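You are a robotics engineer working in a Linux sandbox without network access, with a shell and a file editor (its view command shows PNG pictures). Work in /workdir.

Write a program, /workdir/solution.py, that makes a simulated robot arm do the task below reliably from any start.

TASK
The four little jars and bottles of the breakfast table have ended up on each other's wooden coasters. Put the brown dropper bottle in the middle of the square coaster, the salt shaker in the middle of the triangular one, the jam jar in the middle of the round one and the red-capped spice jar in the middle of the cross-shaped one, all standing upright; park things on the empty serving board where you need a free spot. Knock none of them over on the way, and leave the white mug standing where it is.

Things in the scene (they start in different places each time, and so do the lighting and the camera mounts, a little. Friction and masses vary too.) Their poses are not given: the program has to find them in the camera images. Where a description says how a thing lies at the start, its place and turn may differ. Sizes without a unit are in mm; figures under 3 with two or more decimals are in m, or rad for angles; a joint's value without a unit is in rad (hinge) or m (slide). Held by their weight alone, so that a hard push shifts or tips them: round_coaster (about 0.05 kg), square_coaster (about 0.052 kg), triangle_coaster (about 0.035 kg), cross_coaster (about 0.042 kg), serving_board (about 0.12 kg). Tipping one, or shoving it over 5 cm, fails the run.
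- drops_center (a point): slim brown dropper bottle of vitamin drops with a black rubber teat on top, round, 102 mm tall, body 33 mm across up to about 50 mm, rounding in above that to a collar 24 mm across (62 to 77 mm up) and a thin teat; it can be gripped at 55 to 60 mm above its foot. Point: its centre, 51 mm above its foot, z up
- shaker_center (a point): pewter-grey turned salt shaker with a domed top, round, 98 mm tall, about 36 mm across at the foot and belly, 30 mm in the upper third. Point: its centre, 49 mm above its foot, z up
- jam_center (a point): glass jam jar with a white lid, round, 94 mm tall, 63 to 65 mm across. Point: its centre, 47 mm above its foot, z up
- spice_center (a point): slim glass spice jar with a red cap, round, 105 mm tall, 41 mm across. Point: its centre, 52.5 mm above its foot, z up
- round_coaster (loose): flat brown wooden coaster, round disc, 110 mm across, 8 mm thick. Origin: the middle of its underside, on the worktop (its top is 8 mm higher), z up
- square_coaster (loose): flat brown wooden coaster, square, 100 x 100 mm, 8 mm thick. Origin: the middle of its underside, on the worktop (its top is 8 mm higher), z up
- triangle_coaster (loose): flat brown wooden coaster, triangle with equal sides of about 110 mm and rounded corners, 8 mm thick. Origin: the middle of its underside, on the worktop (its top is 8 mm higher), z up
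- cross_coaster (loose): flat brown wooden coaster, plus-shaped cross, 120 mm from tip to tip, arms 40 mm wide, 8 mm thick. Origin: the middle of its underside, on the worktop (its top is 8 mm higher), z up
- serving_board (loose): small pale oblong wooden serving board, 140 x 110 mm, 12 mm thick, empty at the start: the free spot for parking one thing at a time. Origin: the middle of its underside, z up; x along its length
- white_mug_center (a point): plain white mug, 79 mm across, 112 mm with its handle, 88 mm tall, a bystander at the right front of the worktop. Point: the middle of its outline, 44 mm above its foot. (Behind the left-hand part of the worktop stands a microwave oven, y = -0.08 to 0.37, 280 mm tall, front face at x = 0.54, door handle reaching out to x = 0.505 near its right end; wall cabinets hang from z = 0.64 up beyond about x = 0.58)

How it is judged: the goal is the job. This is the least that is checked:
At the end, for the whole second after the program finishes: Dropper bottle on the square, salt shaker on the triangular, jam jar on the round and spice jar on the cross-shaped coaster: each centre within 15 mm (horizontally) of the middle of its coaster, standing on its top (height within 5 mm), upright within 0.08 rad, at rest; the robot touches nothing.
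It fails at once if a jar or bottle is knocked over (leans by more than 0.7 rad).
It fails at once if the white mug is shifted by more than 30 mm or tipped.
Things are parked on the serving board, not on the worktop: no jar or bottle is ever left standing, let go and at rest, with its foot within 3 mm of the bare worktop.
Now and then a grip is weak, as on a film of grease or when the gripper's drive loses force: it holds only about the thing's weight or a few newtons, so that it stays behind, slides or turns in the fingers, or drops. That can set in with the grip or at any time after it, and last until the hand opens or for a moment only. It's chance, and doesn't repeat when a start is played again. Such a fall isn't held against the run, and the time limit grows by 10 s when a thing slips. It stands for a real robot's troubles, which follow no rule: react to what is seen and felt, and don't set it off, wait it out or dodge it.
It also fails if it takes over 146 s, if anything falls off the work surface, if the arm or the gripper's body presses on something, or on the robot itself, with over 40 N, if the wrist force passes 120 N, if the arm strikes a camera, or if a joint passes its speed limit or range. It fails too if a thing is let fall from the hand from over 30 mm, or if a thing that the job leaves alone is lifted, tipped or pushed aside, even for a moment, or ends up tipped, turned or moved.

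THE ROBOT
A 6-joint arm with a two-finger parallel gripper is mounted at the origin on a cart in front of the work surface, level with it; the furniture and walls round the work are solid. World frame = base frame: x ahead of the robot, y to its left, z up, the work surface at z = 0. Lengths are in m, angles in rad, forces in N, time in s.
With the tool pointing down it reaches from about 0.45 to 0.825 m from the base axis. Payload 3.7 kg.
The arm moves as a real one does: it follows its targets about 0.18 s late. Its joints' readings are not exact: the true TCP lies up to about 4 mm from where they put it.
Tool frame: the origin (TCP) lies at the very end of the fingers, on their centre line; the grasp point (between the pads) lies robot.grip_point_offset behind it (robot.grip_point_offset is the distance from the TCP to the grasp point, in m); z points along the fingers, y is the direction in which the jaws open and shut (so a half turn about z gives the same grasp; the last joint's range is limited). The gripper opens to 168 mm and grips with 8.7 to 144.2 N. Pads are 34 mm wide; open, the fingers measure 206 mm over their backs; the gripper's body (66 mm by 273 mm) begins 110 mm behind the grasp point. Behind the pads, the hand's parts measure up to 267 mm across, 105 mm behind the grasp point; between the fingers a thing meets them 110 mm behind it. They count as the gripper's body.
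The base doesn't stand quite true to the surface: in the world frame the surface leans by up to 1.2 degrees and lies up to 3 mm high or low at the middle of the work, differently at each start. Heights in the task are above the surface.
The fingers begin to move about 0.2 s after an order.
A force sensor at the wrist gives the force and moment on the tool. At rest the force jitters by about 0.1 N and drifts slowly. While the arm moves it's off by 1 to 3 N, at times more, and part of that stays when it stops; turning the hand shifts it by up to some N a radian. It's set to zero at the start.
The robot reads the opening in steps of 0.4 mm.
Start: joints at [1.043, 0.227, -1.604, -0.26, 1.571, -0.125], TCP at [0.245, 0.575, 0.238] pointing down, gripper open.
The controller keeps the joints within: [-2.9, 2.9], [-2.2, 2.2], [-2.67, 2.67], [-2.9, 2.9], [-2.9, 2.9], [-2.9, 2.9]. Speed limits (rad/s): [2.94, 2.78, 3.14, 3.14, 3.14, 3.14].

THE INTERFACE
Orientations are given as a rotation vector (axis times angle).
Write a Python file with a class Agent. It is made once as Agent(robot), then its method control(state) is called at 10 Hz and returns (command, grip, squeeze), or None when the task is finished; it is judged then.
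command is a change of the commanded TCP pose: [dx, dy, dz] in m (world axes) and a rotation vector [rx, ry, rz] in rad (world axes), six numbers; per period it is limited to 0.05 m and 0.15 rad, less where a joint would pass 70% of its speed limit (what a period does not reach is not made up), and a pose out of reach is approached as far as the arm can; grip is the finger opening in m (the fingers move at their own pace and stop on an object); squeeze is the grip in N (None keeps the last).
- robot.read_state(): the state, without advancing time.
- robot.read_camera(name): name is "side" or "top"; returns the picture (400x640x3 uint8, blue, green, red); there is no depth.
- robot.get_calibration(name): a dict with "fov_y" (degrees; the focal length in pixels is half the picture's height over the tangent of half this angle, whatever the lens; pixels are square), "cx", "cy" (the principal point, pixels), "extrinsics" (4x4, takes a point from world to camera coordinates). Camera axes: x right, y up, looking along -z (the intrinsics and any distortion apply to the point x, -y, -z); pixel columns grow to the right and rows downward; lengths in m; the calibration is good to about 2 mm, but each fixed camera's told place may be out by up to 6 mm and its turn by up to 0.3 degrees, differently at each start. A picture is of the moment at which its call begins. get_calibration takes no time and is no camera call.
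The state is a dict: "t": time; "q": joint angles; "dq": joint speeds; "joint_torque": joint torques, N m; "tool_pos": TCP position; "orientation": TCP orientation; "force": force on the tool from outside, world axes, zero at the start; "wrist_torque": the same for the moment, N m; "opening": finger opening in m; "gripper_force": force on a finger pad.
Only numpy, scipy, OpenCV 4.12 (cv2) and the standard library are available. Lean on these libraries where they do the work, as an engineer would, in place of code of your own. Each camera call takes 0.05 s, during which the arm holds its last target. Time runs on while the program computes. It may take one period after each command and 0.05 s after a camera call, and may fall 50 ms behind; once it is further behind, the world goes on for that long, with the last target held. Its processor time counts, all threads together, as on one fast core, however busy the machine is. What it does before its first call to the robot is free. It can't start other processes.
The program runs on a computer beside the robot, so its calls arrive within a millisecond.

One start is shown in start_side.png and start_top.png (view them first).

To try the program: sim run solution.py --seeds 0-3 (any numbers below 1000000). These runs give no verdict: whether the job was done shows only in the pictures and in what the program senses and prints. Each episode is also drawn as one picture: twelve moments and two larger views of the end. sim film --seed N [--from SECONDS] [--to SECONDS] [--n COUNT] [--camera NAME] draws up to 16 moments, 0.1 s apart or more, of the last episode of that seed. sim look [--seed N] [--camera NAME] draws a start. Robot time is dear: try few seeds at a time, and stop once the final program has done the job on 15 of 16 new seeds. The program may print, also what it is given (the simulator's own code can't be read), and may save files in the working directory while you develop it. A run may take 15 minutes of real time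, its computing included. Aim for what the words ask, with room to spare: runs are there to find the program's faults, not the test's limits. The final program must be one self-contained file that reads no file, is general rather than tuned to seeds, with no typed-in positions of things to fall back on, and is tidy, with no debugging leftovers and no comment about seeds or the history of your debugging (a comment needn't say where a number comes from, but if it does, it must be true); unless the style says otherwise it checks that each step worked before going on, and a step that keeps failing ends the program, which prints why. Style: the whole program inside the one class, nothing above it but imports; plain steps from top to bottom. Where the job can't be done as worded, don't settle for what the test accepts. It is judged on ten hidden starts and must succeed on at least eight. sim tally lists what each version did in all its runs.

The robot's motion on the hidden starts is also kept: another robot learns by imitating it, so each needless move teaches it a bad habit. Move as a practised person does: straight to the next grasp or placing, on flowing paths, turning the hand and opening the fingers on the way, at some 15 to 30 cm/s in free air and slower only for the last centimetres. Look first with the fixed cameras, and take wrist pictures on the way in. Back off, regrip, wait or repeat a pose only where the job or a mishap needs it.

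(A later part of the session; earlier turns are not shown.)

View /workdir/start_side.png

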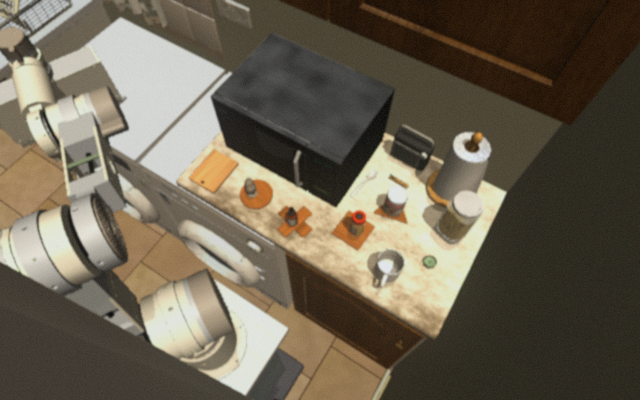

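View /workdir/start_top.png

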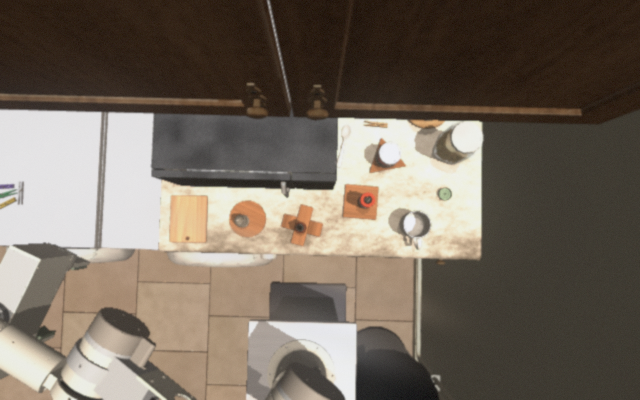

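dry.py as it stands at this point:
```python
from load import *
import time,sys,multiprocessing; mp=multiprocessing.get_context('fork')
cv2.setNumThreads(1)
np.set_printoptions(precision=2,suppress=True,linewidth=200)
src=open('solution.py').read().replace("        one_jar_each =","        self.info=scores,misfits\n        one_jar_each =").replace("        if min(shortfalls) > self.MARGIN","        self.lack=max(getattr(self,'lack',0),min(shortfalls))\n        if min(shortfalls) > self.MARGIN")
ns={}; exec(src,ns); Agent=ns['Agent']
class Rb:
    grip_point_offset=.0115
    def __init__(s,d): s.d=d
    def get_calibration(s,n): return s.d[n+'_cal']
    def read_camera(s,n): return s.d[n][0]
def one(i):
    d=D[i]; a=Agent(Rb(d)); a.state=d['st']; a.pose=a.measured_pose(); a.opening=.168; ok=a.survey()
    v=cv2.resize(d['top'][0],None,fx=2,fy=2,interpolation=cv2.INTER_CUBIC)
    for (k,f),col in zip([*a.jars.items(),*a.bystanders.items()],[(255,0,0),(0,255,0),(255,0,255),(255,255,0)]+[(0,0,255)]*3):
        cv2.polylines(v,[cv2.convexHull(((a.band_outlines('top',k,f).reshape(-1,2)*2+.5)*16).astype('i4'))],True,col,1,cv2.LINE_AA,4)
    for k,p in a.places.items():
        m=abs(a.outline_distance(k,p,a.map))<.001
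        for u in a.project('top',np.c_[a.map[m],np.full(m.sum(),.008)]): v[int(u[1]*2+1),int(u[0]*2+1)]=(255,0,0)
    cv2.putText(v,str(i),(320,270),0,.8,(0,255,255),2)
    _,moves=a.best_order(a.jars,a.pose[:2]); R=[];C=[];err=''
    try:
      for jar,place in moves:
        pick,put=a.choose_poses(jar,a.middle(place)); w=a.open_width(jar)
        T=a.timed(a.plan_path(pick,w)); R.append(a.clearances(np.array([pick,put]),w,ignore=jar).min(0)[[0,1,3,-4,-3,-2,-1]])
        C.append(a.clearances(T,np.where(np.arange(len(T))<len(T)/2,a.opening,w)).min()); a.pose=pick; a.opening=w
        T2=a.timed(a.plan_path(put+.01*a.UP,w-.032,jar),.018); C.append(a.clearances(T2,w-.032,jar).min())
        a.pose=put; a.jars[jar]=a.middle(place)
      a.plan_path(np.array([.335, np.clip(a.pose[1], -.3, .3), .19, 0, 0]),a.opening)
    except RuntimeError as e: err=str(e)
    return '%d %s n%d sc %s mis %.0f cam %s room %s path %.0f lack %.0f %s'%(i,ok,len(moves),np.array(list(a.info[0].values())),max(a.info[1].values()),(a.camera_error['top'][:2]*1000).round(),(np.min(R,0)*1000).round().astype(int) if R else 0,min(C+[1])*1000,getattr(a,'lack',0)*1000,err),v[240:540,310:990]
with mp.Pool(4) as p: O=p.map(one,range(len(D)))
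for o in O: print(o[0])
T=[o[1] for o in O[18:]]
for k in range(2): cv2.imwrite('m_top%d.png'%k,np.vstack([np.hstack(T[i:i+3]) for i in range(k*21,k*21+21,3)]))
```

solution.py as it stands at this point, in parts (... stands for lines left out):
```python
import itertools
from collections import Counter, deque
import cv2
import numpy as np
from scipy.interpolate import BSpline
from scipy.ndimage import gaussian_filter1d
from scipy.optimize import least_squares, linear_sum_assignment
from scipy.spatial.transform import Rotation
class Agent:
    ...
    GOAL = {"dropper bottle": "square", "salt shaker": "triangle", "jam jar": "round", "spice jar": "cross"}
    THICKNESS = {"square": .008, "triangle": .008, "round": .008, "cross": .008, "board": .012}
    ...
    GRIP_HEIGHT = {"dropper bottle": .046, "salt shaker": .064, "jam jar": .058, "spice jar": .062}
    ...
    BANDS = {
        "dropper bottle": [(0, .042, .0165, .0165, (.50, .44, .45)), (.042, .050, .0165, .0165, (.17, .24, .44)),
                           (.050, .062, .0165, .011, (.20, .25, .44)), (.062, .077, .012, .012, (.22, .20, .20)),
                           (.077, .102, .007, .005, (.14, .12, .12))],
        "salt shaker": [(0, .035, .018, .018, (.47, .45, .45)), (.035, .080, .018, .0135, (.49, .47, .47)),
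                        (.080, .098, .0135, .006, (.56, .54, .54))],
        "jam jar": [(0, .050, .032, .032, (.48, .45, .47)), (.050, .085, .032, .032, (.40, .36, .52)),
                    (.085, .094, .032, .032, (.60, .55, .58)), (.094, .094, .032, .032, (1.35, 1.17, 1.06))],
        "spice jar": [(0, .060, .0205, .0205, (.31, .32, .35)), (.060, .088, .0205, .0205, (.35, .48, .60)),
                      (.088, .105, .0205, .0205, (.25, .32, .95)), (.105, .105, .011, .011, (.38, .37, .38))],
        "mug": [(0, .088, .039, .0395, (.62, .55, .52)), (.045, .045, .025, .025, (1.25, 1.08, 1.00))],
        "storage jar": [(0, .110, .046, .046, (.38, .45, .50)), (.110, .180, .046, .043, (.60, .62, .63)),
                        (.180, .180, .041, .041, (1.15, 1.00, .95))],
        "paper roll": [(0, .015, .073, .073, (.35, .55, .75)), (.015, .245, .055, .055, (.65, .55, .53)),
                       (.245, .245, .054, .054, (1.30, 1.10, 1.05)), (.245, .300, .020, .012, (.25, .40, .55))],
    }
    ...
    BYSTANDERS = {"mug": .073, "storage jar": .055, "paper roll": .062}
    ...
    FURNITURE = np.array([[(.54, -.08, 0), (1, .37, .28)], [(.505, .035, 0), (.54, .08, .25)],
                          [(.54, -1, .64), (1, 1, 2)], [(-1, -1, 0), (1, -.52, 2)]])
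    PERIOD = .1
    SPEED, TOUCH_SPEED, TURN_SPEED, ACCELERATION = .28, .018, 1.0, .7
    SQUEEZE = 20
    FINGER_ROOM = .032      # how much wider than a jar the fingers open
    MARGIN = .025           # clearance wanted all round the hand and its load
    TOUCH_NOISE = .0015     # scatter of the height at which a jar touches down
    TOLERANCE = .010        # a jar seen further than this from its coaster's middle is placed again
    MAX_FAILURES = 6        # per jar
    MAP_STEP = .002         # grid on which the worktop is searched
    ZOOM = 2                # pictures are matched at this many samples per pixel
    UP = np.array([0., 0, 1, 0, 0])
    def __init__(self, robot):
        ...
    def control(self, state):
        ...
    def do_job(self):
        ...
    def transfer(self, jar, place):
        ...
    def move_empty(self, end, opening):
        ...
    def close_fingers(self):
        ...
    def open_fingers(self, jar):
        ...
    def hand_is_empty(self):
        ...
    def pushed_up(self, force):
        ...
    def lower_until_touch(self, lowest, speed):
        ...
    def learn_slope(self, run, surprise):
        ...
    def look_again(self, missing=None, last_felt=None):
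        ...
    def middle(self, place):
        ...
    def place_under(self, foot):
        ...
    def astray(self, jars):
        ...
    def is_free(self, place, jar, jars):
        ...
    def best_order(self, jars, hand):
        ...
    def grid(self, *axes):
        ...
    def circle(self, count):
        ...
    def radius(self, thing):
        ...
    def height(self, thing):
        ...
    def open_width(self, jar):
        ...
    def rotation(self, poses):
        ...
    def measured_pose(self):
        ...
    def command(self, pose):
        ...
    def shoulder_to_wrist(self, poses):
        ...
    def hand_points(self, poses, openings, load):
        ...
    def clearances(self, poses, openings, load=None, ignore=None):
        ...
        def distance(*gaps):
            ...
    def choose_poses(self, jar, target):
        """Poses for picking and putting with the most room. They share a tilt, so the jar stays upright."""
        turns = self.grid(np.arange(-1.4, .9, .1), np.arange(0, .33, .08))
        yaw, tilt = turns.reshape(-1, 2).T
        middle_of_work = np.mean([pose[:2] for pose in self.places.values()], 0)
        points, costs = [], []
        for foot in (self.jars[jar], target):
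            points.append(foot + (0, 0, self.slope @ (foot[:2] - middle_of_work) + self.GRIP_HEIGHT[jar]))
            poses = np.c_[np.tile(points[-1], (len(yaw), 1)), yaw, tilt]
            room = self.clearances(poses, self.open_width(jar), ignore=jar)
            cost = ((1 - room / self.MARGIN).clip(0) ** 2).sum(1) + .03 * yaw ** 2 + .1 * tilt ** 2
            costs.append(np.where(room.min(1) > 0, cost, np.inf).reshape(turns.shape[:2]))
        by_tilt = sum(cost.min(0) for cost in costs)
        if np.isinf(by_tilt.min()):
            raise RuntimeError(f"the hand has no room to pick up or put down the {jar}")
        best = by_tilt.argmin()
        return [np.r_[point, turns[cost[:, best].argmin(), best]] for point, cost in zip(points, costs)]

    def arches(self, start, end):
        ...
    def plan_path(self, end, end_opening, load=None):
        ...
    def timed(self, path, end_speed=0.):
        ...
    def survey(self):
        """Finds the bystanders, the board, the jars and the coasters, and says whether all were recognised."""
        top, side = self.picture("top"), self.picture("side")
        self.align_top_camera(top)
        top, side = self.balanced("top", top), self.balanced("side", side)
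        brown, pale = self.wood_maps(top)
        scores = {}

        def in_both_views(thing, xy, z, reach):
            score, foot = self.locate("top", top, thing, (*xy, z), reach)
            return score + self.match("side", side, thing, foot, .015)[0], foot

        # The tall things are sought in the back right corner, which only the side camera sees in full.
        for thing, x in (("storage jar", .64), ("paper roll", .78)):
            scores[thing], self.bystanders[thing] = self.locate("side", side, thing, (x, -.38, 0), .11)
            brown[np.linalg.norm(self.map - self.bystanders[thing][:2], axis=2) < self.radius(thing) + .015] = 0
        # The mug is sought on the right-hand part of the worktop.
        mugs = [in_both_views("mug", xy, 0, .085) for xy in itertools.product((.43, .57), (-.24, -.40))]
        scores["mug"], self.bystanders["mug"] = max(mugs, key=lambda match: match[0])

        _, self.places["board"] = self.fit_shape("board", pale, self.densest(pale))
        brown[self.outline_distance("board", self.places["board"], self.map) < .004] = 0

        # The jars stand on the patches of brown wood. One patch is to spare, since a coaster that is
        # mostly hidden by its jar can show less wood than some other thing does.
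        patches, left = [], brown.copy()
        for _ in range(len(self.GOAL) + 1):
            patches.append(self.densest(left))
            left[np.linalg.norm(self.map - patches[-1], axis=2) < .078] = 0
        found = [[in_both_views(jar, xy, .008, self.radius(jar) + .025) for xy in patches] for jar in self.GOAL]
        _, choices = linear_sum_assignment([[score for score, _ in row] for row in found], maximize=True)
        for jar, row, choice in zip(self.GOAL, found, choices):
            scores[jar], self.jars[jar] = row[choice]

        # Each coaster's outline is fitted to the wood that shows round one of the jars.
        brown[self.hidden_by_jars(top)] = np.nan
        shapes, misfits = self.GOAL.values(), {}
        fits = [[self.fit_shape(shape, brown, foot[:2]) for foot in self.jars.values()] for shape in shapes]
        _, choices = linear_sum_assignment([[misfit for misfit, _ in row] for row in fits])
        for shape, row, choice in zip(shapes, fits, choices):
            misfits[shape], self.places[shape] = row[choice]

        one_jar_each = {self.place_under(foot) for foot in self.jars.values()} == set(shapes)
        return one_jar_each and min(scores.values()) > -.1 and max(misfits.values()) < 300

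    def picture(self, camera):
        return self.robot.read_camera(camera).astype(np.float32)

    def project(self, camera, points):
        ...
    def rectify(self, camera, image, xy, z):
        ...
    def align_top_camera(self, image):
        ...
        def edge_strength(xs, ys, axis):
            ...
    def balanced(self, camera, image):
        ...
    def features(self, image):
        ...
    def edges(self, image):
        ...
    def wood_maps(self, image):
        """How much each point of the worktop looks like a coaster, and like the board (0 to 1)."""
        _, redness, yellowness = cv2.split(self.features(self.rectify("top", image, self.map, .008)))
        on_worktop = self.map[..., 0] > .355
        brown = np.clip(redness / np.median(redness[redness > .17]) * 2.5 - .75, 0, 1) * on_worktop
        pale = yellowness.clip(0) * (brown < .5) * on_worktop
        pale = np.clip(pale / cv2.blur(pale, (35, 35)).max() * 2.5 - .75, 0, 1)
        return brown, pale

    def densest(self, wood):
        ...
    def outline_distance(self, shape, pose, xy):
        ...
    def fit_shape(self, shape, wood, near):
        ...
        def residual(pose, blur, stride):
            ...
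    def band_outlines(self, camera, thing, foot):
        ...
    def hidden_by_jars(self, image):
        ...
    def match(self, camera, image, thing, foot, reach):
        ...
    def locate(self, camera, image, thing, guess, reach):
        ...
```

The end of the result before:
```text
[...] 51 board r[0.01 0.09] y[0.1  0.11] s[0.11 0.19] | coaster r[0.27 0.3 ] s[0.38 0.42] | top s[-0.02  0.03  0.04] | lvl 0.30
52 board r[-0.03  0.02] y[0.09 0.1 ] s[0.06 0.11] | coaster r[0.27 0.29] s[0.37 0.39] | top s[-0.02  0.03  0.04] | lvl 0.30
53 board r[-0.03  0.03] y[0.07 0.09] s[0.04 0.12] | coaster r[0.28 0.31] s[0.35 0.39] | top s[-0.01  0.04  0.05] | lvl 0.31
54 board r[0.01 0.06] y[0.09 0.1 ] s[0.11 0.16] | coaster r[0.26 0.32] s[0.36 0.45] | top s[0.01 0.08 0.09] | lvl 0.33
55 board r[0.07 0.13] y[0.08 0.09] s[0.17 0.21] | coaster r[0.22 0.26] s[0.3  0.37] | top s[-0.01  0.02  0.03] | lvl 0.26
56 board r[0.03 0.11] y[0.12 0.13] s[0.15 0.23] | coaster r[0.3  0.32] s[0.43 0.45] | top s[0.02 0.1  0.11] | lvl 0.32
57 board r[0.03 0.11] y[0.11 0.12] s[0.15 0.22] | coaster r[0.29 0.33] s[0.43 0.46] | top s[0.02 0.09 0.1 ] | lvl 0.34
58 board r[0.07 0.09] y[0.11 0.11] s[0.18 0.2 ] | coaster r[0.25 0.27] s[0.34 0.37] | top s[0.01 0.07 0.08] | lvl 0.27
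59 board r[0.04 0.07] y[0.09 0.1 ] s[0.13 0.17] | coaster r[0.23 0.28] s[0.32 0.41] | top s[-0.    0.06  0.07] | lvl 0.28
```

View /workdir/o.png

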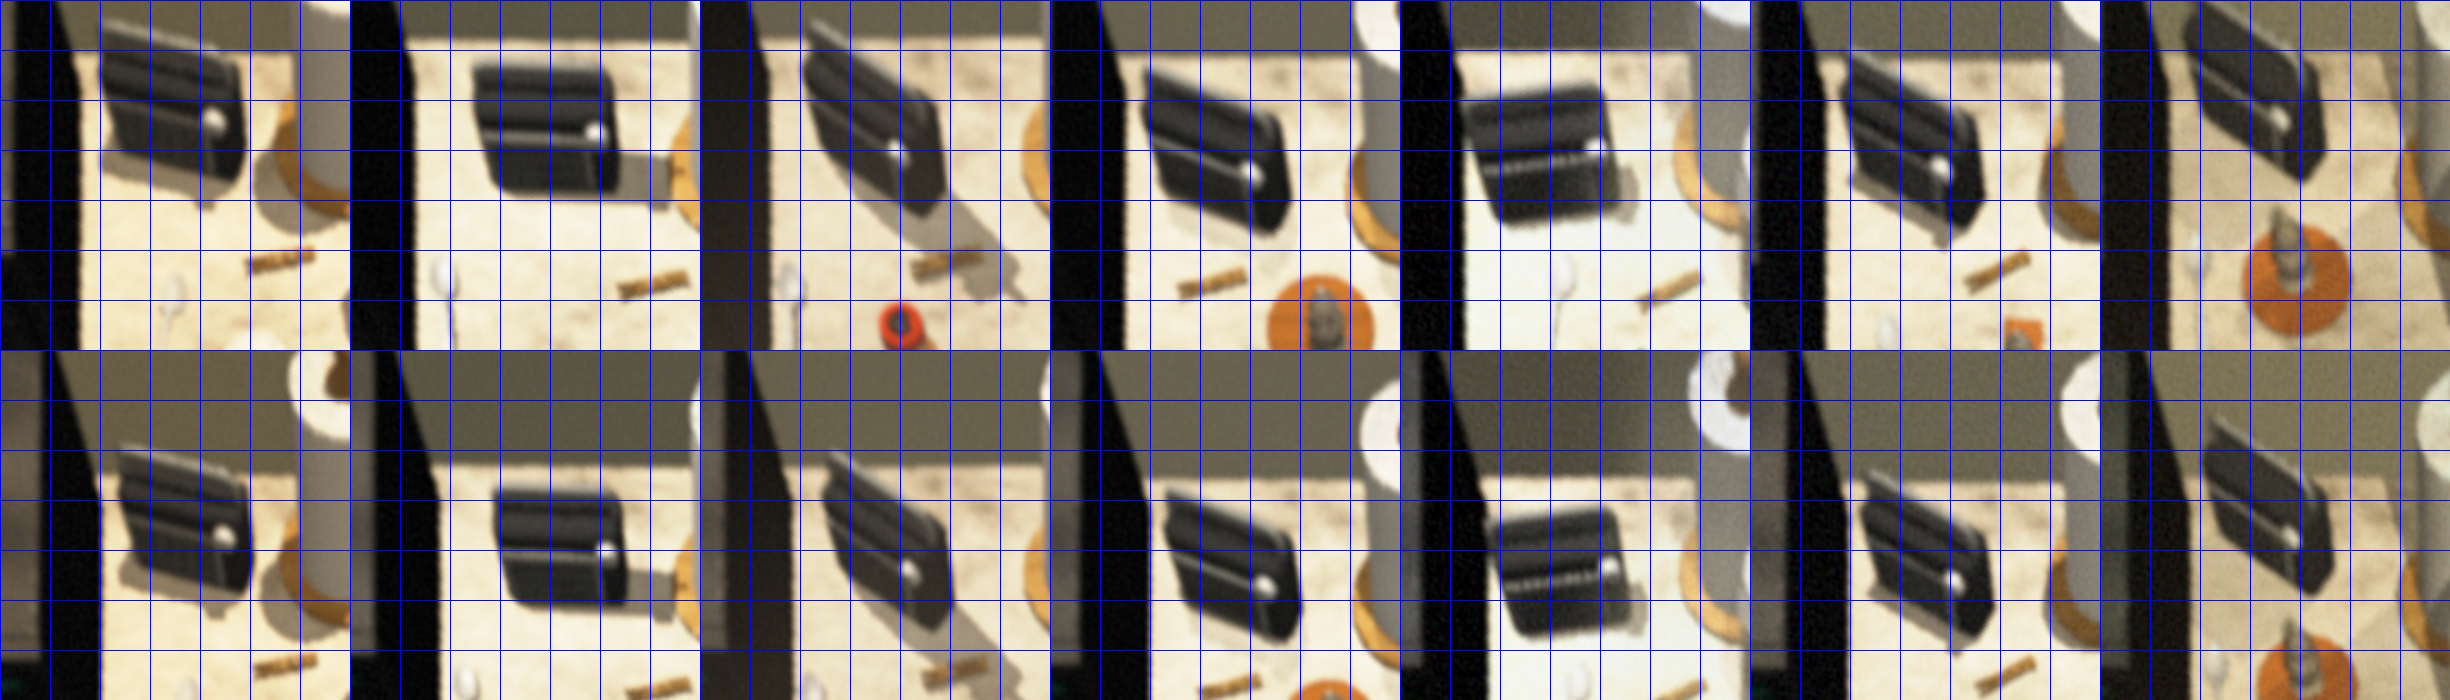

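```bash
cd /workdir; python3 - <<'E'
s=open('solution.py').read()
s=s.replace('''        brown = np.clip(redness / np.median(redness[redness > .17]) * 2.5 - .75, 0, 1) * on_worktop
        pale = yellowness.clip(0) * (brown < .5) * on_worktop
''','''        redness /= np.percentile(redness[redness > .17], 60)    # 1 on a coaster
        brown = np.clip(redness * 2.5 - .75, 0, 1) * on_worktop
        pale = yellowness.clip(0) * (redness < .72) * on_worktop
''')
a=s.index('        # The mug is sought'); b=s.index('        _, self.places["board"]')
s=s[:a]+'\n'+s[b:]
s=s.replace('''            brown[np.linalg.norm(self.map - self.bystanders[thing][:2], axis=2) < self.radius(thing) + .015] = 0
''','''            covered = np.linalg.norm(self.map - self.bystanders[thing][:2], axis=2) < self.radius(thing) + .015
            brown[covered] = pale[covered] = 0
''')
s=s.replace('''        one_jar_each =''','''        # The mug is sought on the bare part of the worktop's right-hand side.
        mugs = [in_both_views("mug", xy, 0, .05) for xy in itertools.product((.41, .5, .59), (-.19, -.28, -.37, -.46))]
        mugs = [(score, foot) for score, foot in mugs if self.place_under(foot) is None
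                and np.linalg.norm(foot - self.bystanders["storage jar"]) > .08]
        scores["mug"], self.bystanders["mug"] = max(mugs, key=lambda match: match[0])

        one_jar_each =''')
s=s.replace("min(scores.values()) > -.1","min(scores.values()) > -.25")
s=s.replace("np.where(room.min(1) > 0, cost","np.where(room.min(1) > -self.MARGIN, cost")
s=s.replace('"""Finds the bystanders, the board, the jars and the coasters,','"""Finds the board, the jars, the coasters and the bystanders,')
open('solution.py','w').write(s)
s=open('dry.py').read()
s=s.replace("        T=a.timed(a.plan_path(pick,w));","        r=a.clearances(np.array([pick,put]),w,ignore=jar)\n        if r.min()<.014: err+='\\n     %s %s %s %s %s'%(jar,pick.round(3).tolist(),put.round(3).tolist(),(r.min(1)*1000).round(),r.argmin(1))\n        T=a.timed(a.plan_path(pick,w));").replace("err=str(e)","err+=str(e)").replace("[[0,1,3,-4,-3,-2,-1]]","[[0,1,3,-4,-3,-2,-1]]")
s=s.replace("T=[o[1] for o in O[18:]]","cv2.imwrite('o.png',np.vstack([np.hstack([O[i][1] for i in r]) for r in ((25,32,55),(31,43,37),(30,12,52))]))\nT=[o[1] for o in O[18:]]")
open('dry.py','w').write(s)
E
OMP_NUM_THREADS=1 python3 dry.py | cut -c1-170
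```

View /workdir/o.png

```text
0 True n5 sc [0.4  0.39 0.55 0.79 0.96 0.66 0.55] mis 33 cam [-4.  6.] room [ 35  22 116  30 168  27  40] path 16 lack 0 
1 True n6 sc [0.34 0.38 0.63 0.87 0.84 0.62 0.53] mis 22 cam [4. 3.] room [ 26  37 142  50 121  42  44] path 16 lack 0 
2 True n6 sc [0.47 0.37 1.   0.68 0.92 0.67 0.87] mis 27 cam [ 2. -6.] room [ 44  36  44  54 196  16  37] path 5 lack 0 
3 True n5 sc [0.44 0.33 0.89 0.64 0.98 0.62 0.49] mis 27 cam [5. 2.] room [ 42  26  85  64 160  47  43] path 16 lack 0 
4 True n6 sc [0.53 0.35 1.22 1.   1.13 0.98 0.87] mis 27 cam [-5.  4.] room [ 26  27 138  32 167  36  27] path 16 lack 0 
5 True n6 sc [0.4  0.31 0.76 0.72 0.74 0.72 0.78] mis 46 cam [2. 2.] room [ 35  25  64  26 115  26  76] path 16 lack 0 
6 True n6 sc [0.41 0.44 0.83 1.03 0.97 0.68 0.91] mis 41 cam [-0. -4.] room [ 28  24 153  28  62  46  28] path 16 lack 0 
7 True n6 sc [0.51 0.35 0.87 0.81 1.16 0.88 1.02] mis 37 cam [ 4. -1.] room [ 35  25 124  25 152  51  53] path 16 lack 0 
8 True n5 sc [0.55 0.35 0.94 0.82 0.95 0.78 0.74] mis 32 cam [7. 3.] room [ 35  25  85  19 147  23  35] path 16 lack 0 
9 True n6 sc [0.49 0.33 0.76 0.87 0.9  0.78 0.67] mis 23 cam [-0. -1.] room [ 60  25  21  85 210  24  61] path 16 lack 0 
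10 True n6 sc [0.21 0.31 0.77 0.8  1.17 0.59 0.65] mis 28 cam [-0.  3.] room [ 30  28  97  24 179  18  29] path 16 lack 0 
11 True n6 sc [0.58 0.42 0.71 0.92 1.06 0.67 0.9 ] mis 34 cam [3. 5.] room [ 20  20  24  25 122  25  26] path 16 lack 0 
12 True n6 sc [0.34 0.32 0.83 0.56 1.19 0.64 0.37] mis 24 cam [-6. -2.] room [ 27  25 160  28  85  37  23] path 12 lack 0 
13 True n5 sc [0.43 0.39 0.61 0.93 1.05 0.61 0.96] mis 50 cam [4. 3.] room [ 22  21 120  26  87  35  20] path 16 lack 0 
14 True n5 sc [0.39 0.27 0.76 0.66 0.92 0.59 0.61] mis 27 cam [-1.  5.] room [ 25  27  89  25 149  28  47] path 16 lack 0 
15 True n5 sc [0.49 0.33 0.68 0.8  1.09 0.36 0.86] mis 39 cam [-5.  4.] room [ 17  25 129  22 165  18  27] path 9 lack 0 
16 True n6 sc [0.44 0.34 0.56 0.87 0.84 0.37 0.79] mis 38 cam [1. 3.] room [ 42  26 119  24 125  24  48] path 16 lack 0 
17 True n6 sc [0.53 0.35 1.06 1.09 0.96 0.79 0.9 ] mis 61 cam [-3. -5.] room [ 26  26 231 117 142  74  40] path 16 lack 0 
18 True n5 sc [0.46 0.39 1.09 0.78 0.81 0.65 0.79] mis 27 cam [5. 6.] room [ 36  26 128  42 161  73  68] path 16 lack 0 
19 True n5 sc [0.35 0.35 0.72 0.99 0.89 0.62 1.01] mis 25 cam [6. 7.] room [ 26  37 121  37 151  29  47] path 16 lack 0 
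20 True n5 sc [0.43 0.29 0.62 0.79 1.14 0.67 0.46] mis 21 cam [7. 4.] room [ 48  39  99  27 149  57  40] path 16 lack 0 
21 True n5 sc [0.36 0.39 0.59 0.64 0.66 0.28 0.66] mis 32 cam [-3. -9.] room [ 28  29 122  32 135  40  41] path 16 lack 0 
22 True n6 sc [0.38 0.36 0.9  0.87 1.13 0.8  0.79] mis 32 cam [ 4. -2.] room [ 26  24  86  31 113  26  53] path 16 lack 0 
23 True n5 sc [0.47 0.32 0.92 0.97 1.03 0.93 0.8 ] mis 53 cam [ 4. 11.] room [ 36  44 122  26 134  25  51] path 16 lack 0 
24 True n5 sc [0.4  0.36 1.07 1.01 0.85 0.86 0.85] mis 37 cam [-6. -0.] room [ 38  27 114  27 126  31  45] path 16 lack 0 
25 True n6 sc [0.31 0.18 0.47 0.49 1.26 0.43 0.15] mis 32 cam [-1. -2.] room [ 24  24 113  31 147  25  24] path 16 lack 0 
26 True n6 sc [0.45 0.38 0.79 0.74 0.77 0.61 0.67] mis 67 cam [ 2. -5.] room [ 63  28  22  38 149  22  27] path 16 lack 0 
27 True n6 sc [0.47 0.43 1.16 1.22 0.89 0.62 0.91] mis 35 cam [ 5. 11.] room [ 25  24  96  27 102  26  24] path 12 lack 0 
28 True n5 sc [0.38 0.49 0.78 0.59 1.02 0.54 0.68] mis 25 cam [ 2. -4.] room [ 32  22  17  28 167  26  57] path 13 lack 0 
29 True n5 sc [0.35 0.44 0.87 0.82 1.   0.59 0.85] mis 24 cam [ -3. -10.] room [ 24  27 138  31  54  42  29] path 16 lack 0 
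30 True n6 sc [0.18 0.12 0.67 0.48 0.89 0.68 0.22] mis 31 cam [ 1. -5.] room [ 35  27 115  35 127  24  44] path 16 lack 0 
31 True n5 sc [0.33 0.29 0.84 0.7  0.98 0.59 0.18] mis 34 cam [-9.  1.] room [ 38  26 113  46 160  25  43] path 16 lack 0 
32 True n5 sc [0.42 0.3  0.67 0.8  0.83 0.7  0.59] mis 32 cam [1. 4.] room [ 38  26  70  33 174  28  46] path 16 lack 0 
33 True n5 sc [0.46 0.4  0.93 0.91 0.95 0.62 0.94] mis 24 cam [7. 4.] room [ 25  38 141  32 116  22  24] path 16 lack 0 
34 True n6 sc [0.48 0.4  1.12 0.98 0.73 0.39 0.76] mis 33 cam [-1. -0.] room [ 39  25 109  48 158  47  41] path 16 lack 0 
35 True n5 sc [0.55 0.36 0.85 1.03 0.52 0.59 0.64] mis 28 cam [-7. -4.] room [ 44  35  89  36 156  42  54] path 16 lack 0 
36 True n6 sc [0.58 0.49 0.65 1.21 0.75 0.21 0.87] mis 32 cam [-1.  6.] room [ 35  24 114  25 117   7  26] path 7 lack 0 
     spice jar [0.542, -0.269, 0.07, 0.0, 0.24] [0.447, 0.17, 0.07, 0.0, 0.24] [ 7. 26.] [ 9 10]
37 True n6 sc [0.06 0.15 0.64 0.52 1.29 0.8  0.29] mis 40 cam [-5.  5.] room [ 29  19 126  48 148  26  25] path 8 lack 1 
38 True n6 sc [0.48 0.34 0.81 1.07 1.18 0.61 0.9 ] mis 85 cam [-3.  2.] room [ 13  20 124  27 110  77  24] path 13 lack 4 
     jam jar [0.433, -0.015, 0.066, 0.3, 0.08] [0.552, -0.144, 0.066, 0.8, 0.08] [24. 13.] [10  0]
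39 True n6 sc [0.39 0.38 0.93 1.17 0.98 0.59 0.83] mis 31 cam [2. 7.] room [ 39  26  86  61 209  31  25] path 16 lack 0 
40 True n6 sc [0.31 0.34 0.41 0.56 0.99 0.46 0.62] mis 32 cam [-2. -5.] room [30 25 94 26 75  0 16] path 0 lack 0 
     dropper bottle [0.429, 0.279, 0.054, 0.0, 0.0] [0.621, -0.292, 0.058, -0.9, 0.0] [46.  0.] [6 9]
     dropper bottle [0.621, -0.292, 0.058, -0.9, 0.16] [0.468, 0.117, 0.054, -0.2, 0.16] [ 0. 26.] [9 1]
     salt shaker [0.455, -0.048, 0.072, 0.8, 0.32] [0.621, -0.292, 0.076, -0.2, 0.32] [16.  8.] [10  9]
     salt shaker [0.621, -0.292, 0.076, -0.2, 0.32] [0.493, -0.201, 0.072, 0.0, 0.32] [ 8. 42.] [9 9]
41 True n6 sc [0.4  0.36 0.89 1.06 1.01 0.71 1.07] mis 30 cam [ 1. -8.] room [ 25  24  93  22 121  25  44] path 16 lack 0 
42 True n5 sc [0.36 0.45 0.74 0.77 0.93 0.35 0.8 ] mis 33 cam [-6. -1.] room [ 23  25  61  52 142  39  27] path 16 lack 3 
43 True n5 sc [0.28 0.27 0.89 0.67 0.88 0.52 0.15] mis 146 cam [3. 3.] room [ 37  24 118  30 143  45  41] path 16 lack 0 
44 True n6 sc [0.42 0.33 1.05 0.97 1.23 0.66 0.9 ] mis 26 cam [9. 1.] room [ 52  27  75  27 142  23  27] path 16 lack 0 
45 True n5 sc [0.49 0.39 0.72 0.93 0.72 0.55 0.85] mis 23 cam [-5. -2.] room [ 33  30 121  25 136  21  44] path 16 lack 0 
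46 True n6 sc [0.34 0.58 0.65 0.95 1.   0.58 0.68] mis 68 cam [ 2. -3.] room [ 41  26  42  25 118  36  50] path 16 lack 0 
47 True n6 sc [0.38 0.39 0.59 1.   0.91 0.48 0.8 ] mis 43 cam [2. 4.] room [ 59  43  79  41 142  25  41] path 16 lack 0 
48 True n5 sc [0.34 0.32 0.8  0.56 1.26 0.73 0.55] mis 26 cam [-2. -3.] room [ 23  14 136  39 146  26  22] path 10 lack 0 
49 True n6 sc [0.49 0.37 0.86 0.76 0.91 0.6  0.8 ] mis 22 cam [ 1. -2.] room [ 32  27 125  30 163  42  30] path 16 lack 0 
50 True n6 sc [0.52 0.36 0.92 1.08 1.14 0.66 0.71] mis 25 cam [1. 5.] room [ 25  22  81  31 147  27  41] path 11 lack 8 
51 True n5 sc [0.37 0.43 0.8  0.72 0.86 0.67 0.7 ] mis 41 cam [-1. -2.] room [ 39  27 111  26 135  65  54] path 16 lack 0 
52 True n5 sc [0.33 0.25 0.44 0.65 0.46 0.82 0.27] mis 23 cam [ 6. -6.] room [ 29  23 227  74  95  76  29] path 16 lack 0 
53 True n6 sc [0.24 0.31 0.63 0.47 0.87 0.49 0.53] mis 26 cam [5. 3.] room [ 13   5 169  93 152  81  30] path 5 lack 0 
     dropper bottle [0.476, 0.044, 0.054, 0.1, 0.08] [0.643, -0.167, 0.054, -1.4, 0.08] [ 5. 13.] [1 0]
54 True n5 sc [0.47 0.29 0.52 0.87 0.88 0.58 0.68] mis 23 cam [ 0. -8.] room [ 36  30 117  29 153  35  40] path 16 lack 0 
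55 True n6 sc [0.36 0.29 0.48 0.62 0.82 0.48 0.04] mis 23 cam [-4. -5.] room [ 40  25  19  33 122  19  57] path 16 lack 0 
56 True n6 sc [0.6  0.37 0.86 1.24 0.76 0.82 0.94] mis 49 cam [5. 6.] room [ 23  19 126  27 139  68  22] path 12 lack 0 
57 True n5 sc [0.48 0.49 0.89 0.97 0.84 0.83 0.81] mis 25 cam [-5.  3.] room [ 27  25 106  25  99  27  42] path 16 lack 0 
58 True n6 sc [0.48 0.36 0.83 0.96 1.18 0.55 0.76] mis 38 cam [ 2. -7.] room [ 23  25  57  36 101  19  43] path 12 lack 2 
59 True n5 sc [0.44 0.36 0.43 0.82 1.17 0.73 0.86] mis 18 cam [ 1. -5.] room [ 26  25 125  24 102  25  42] path 16 lack 0
```

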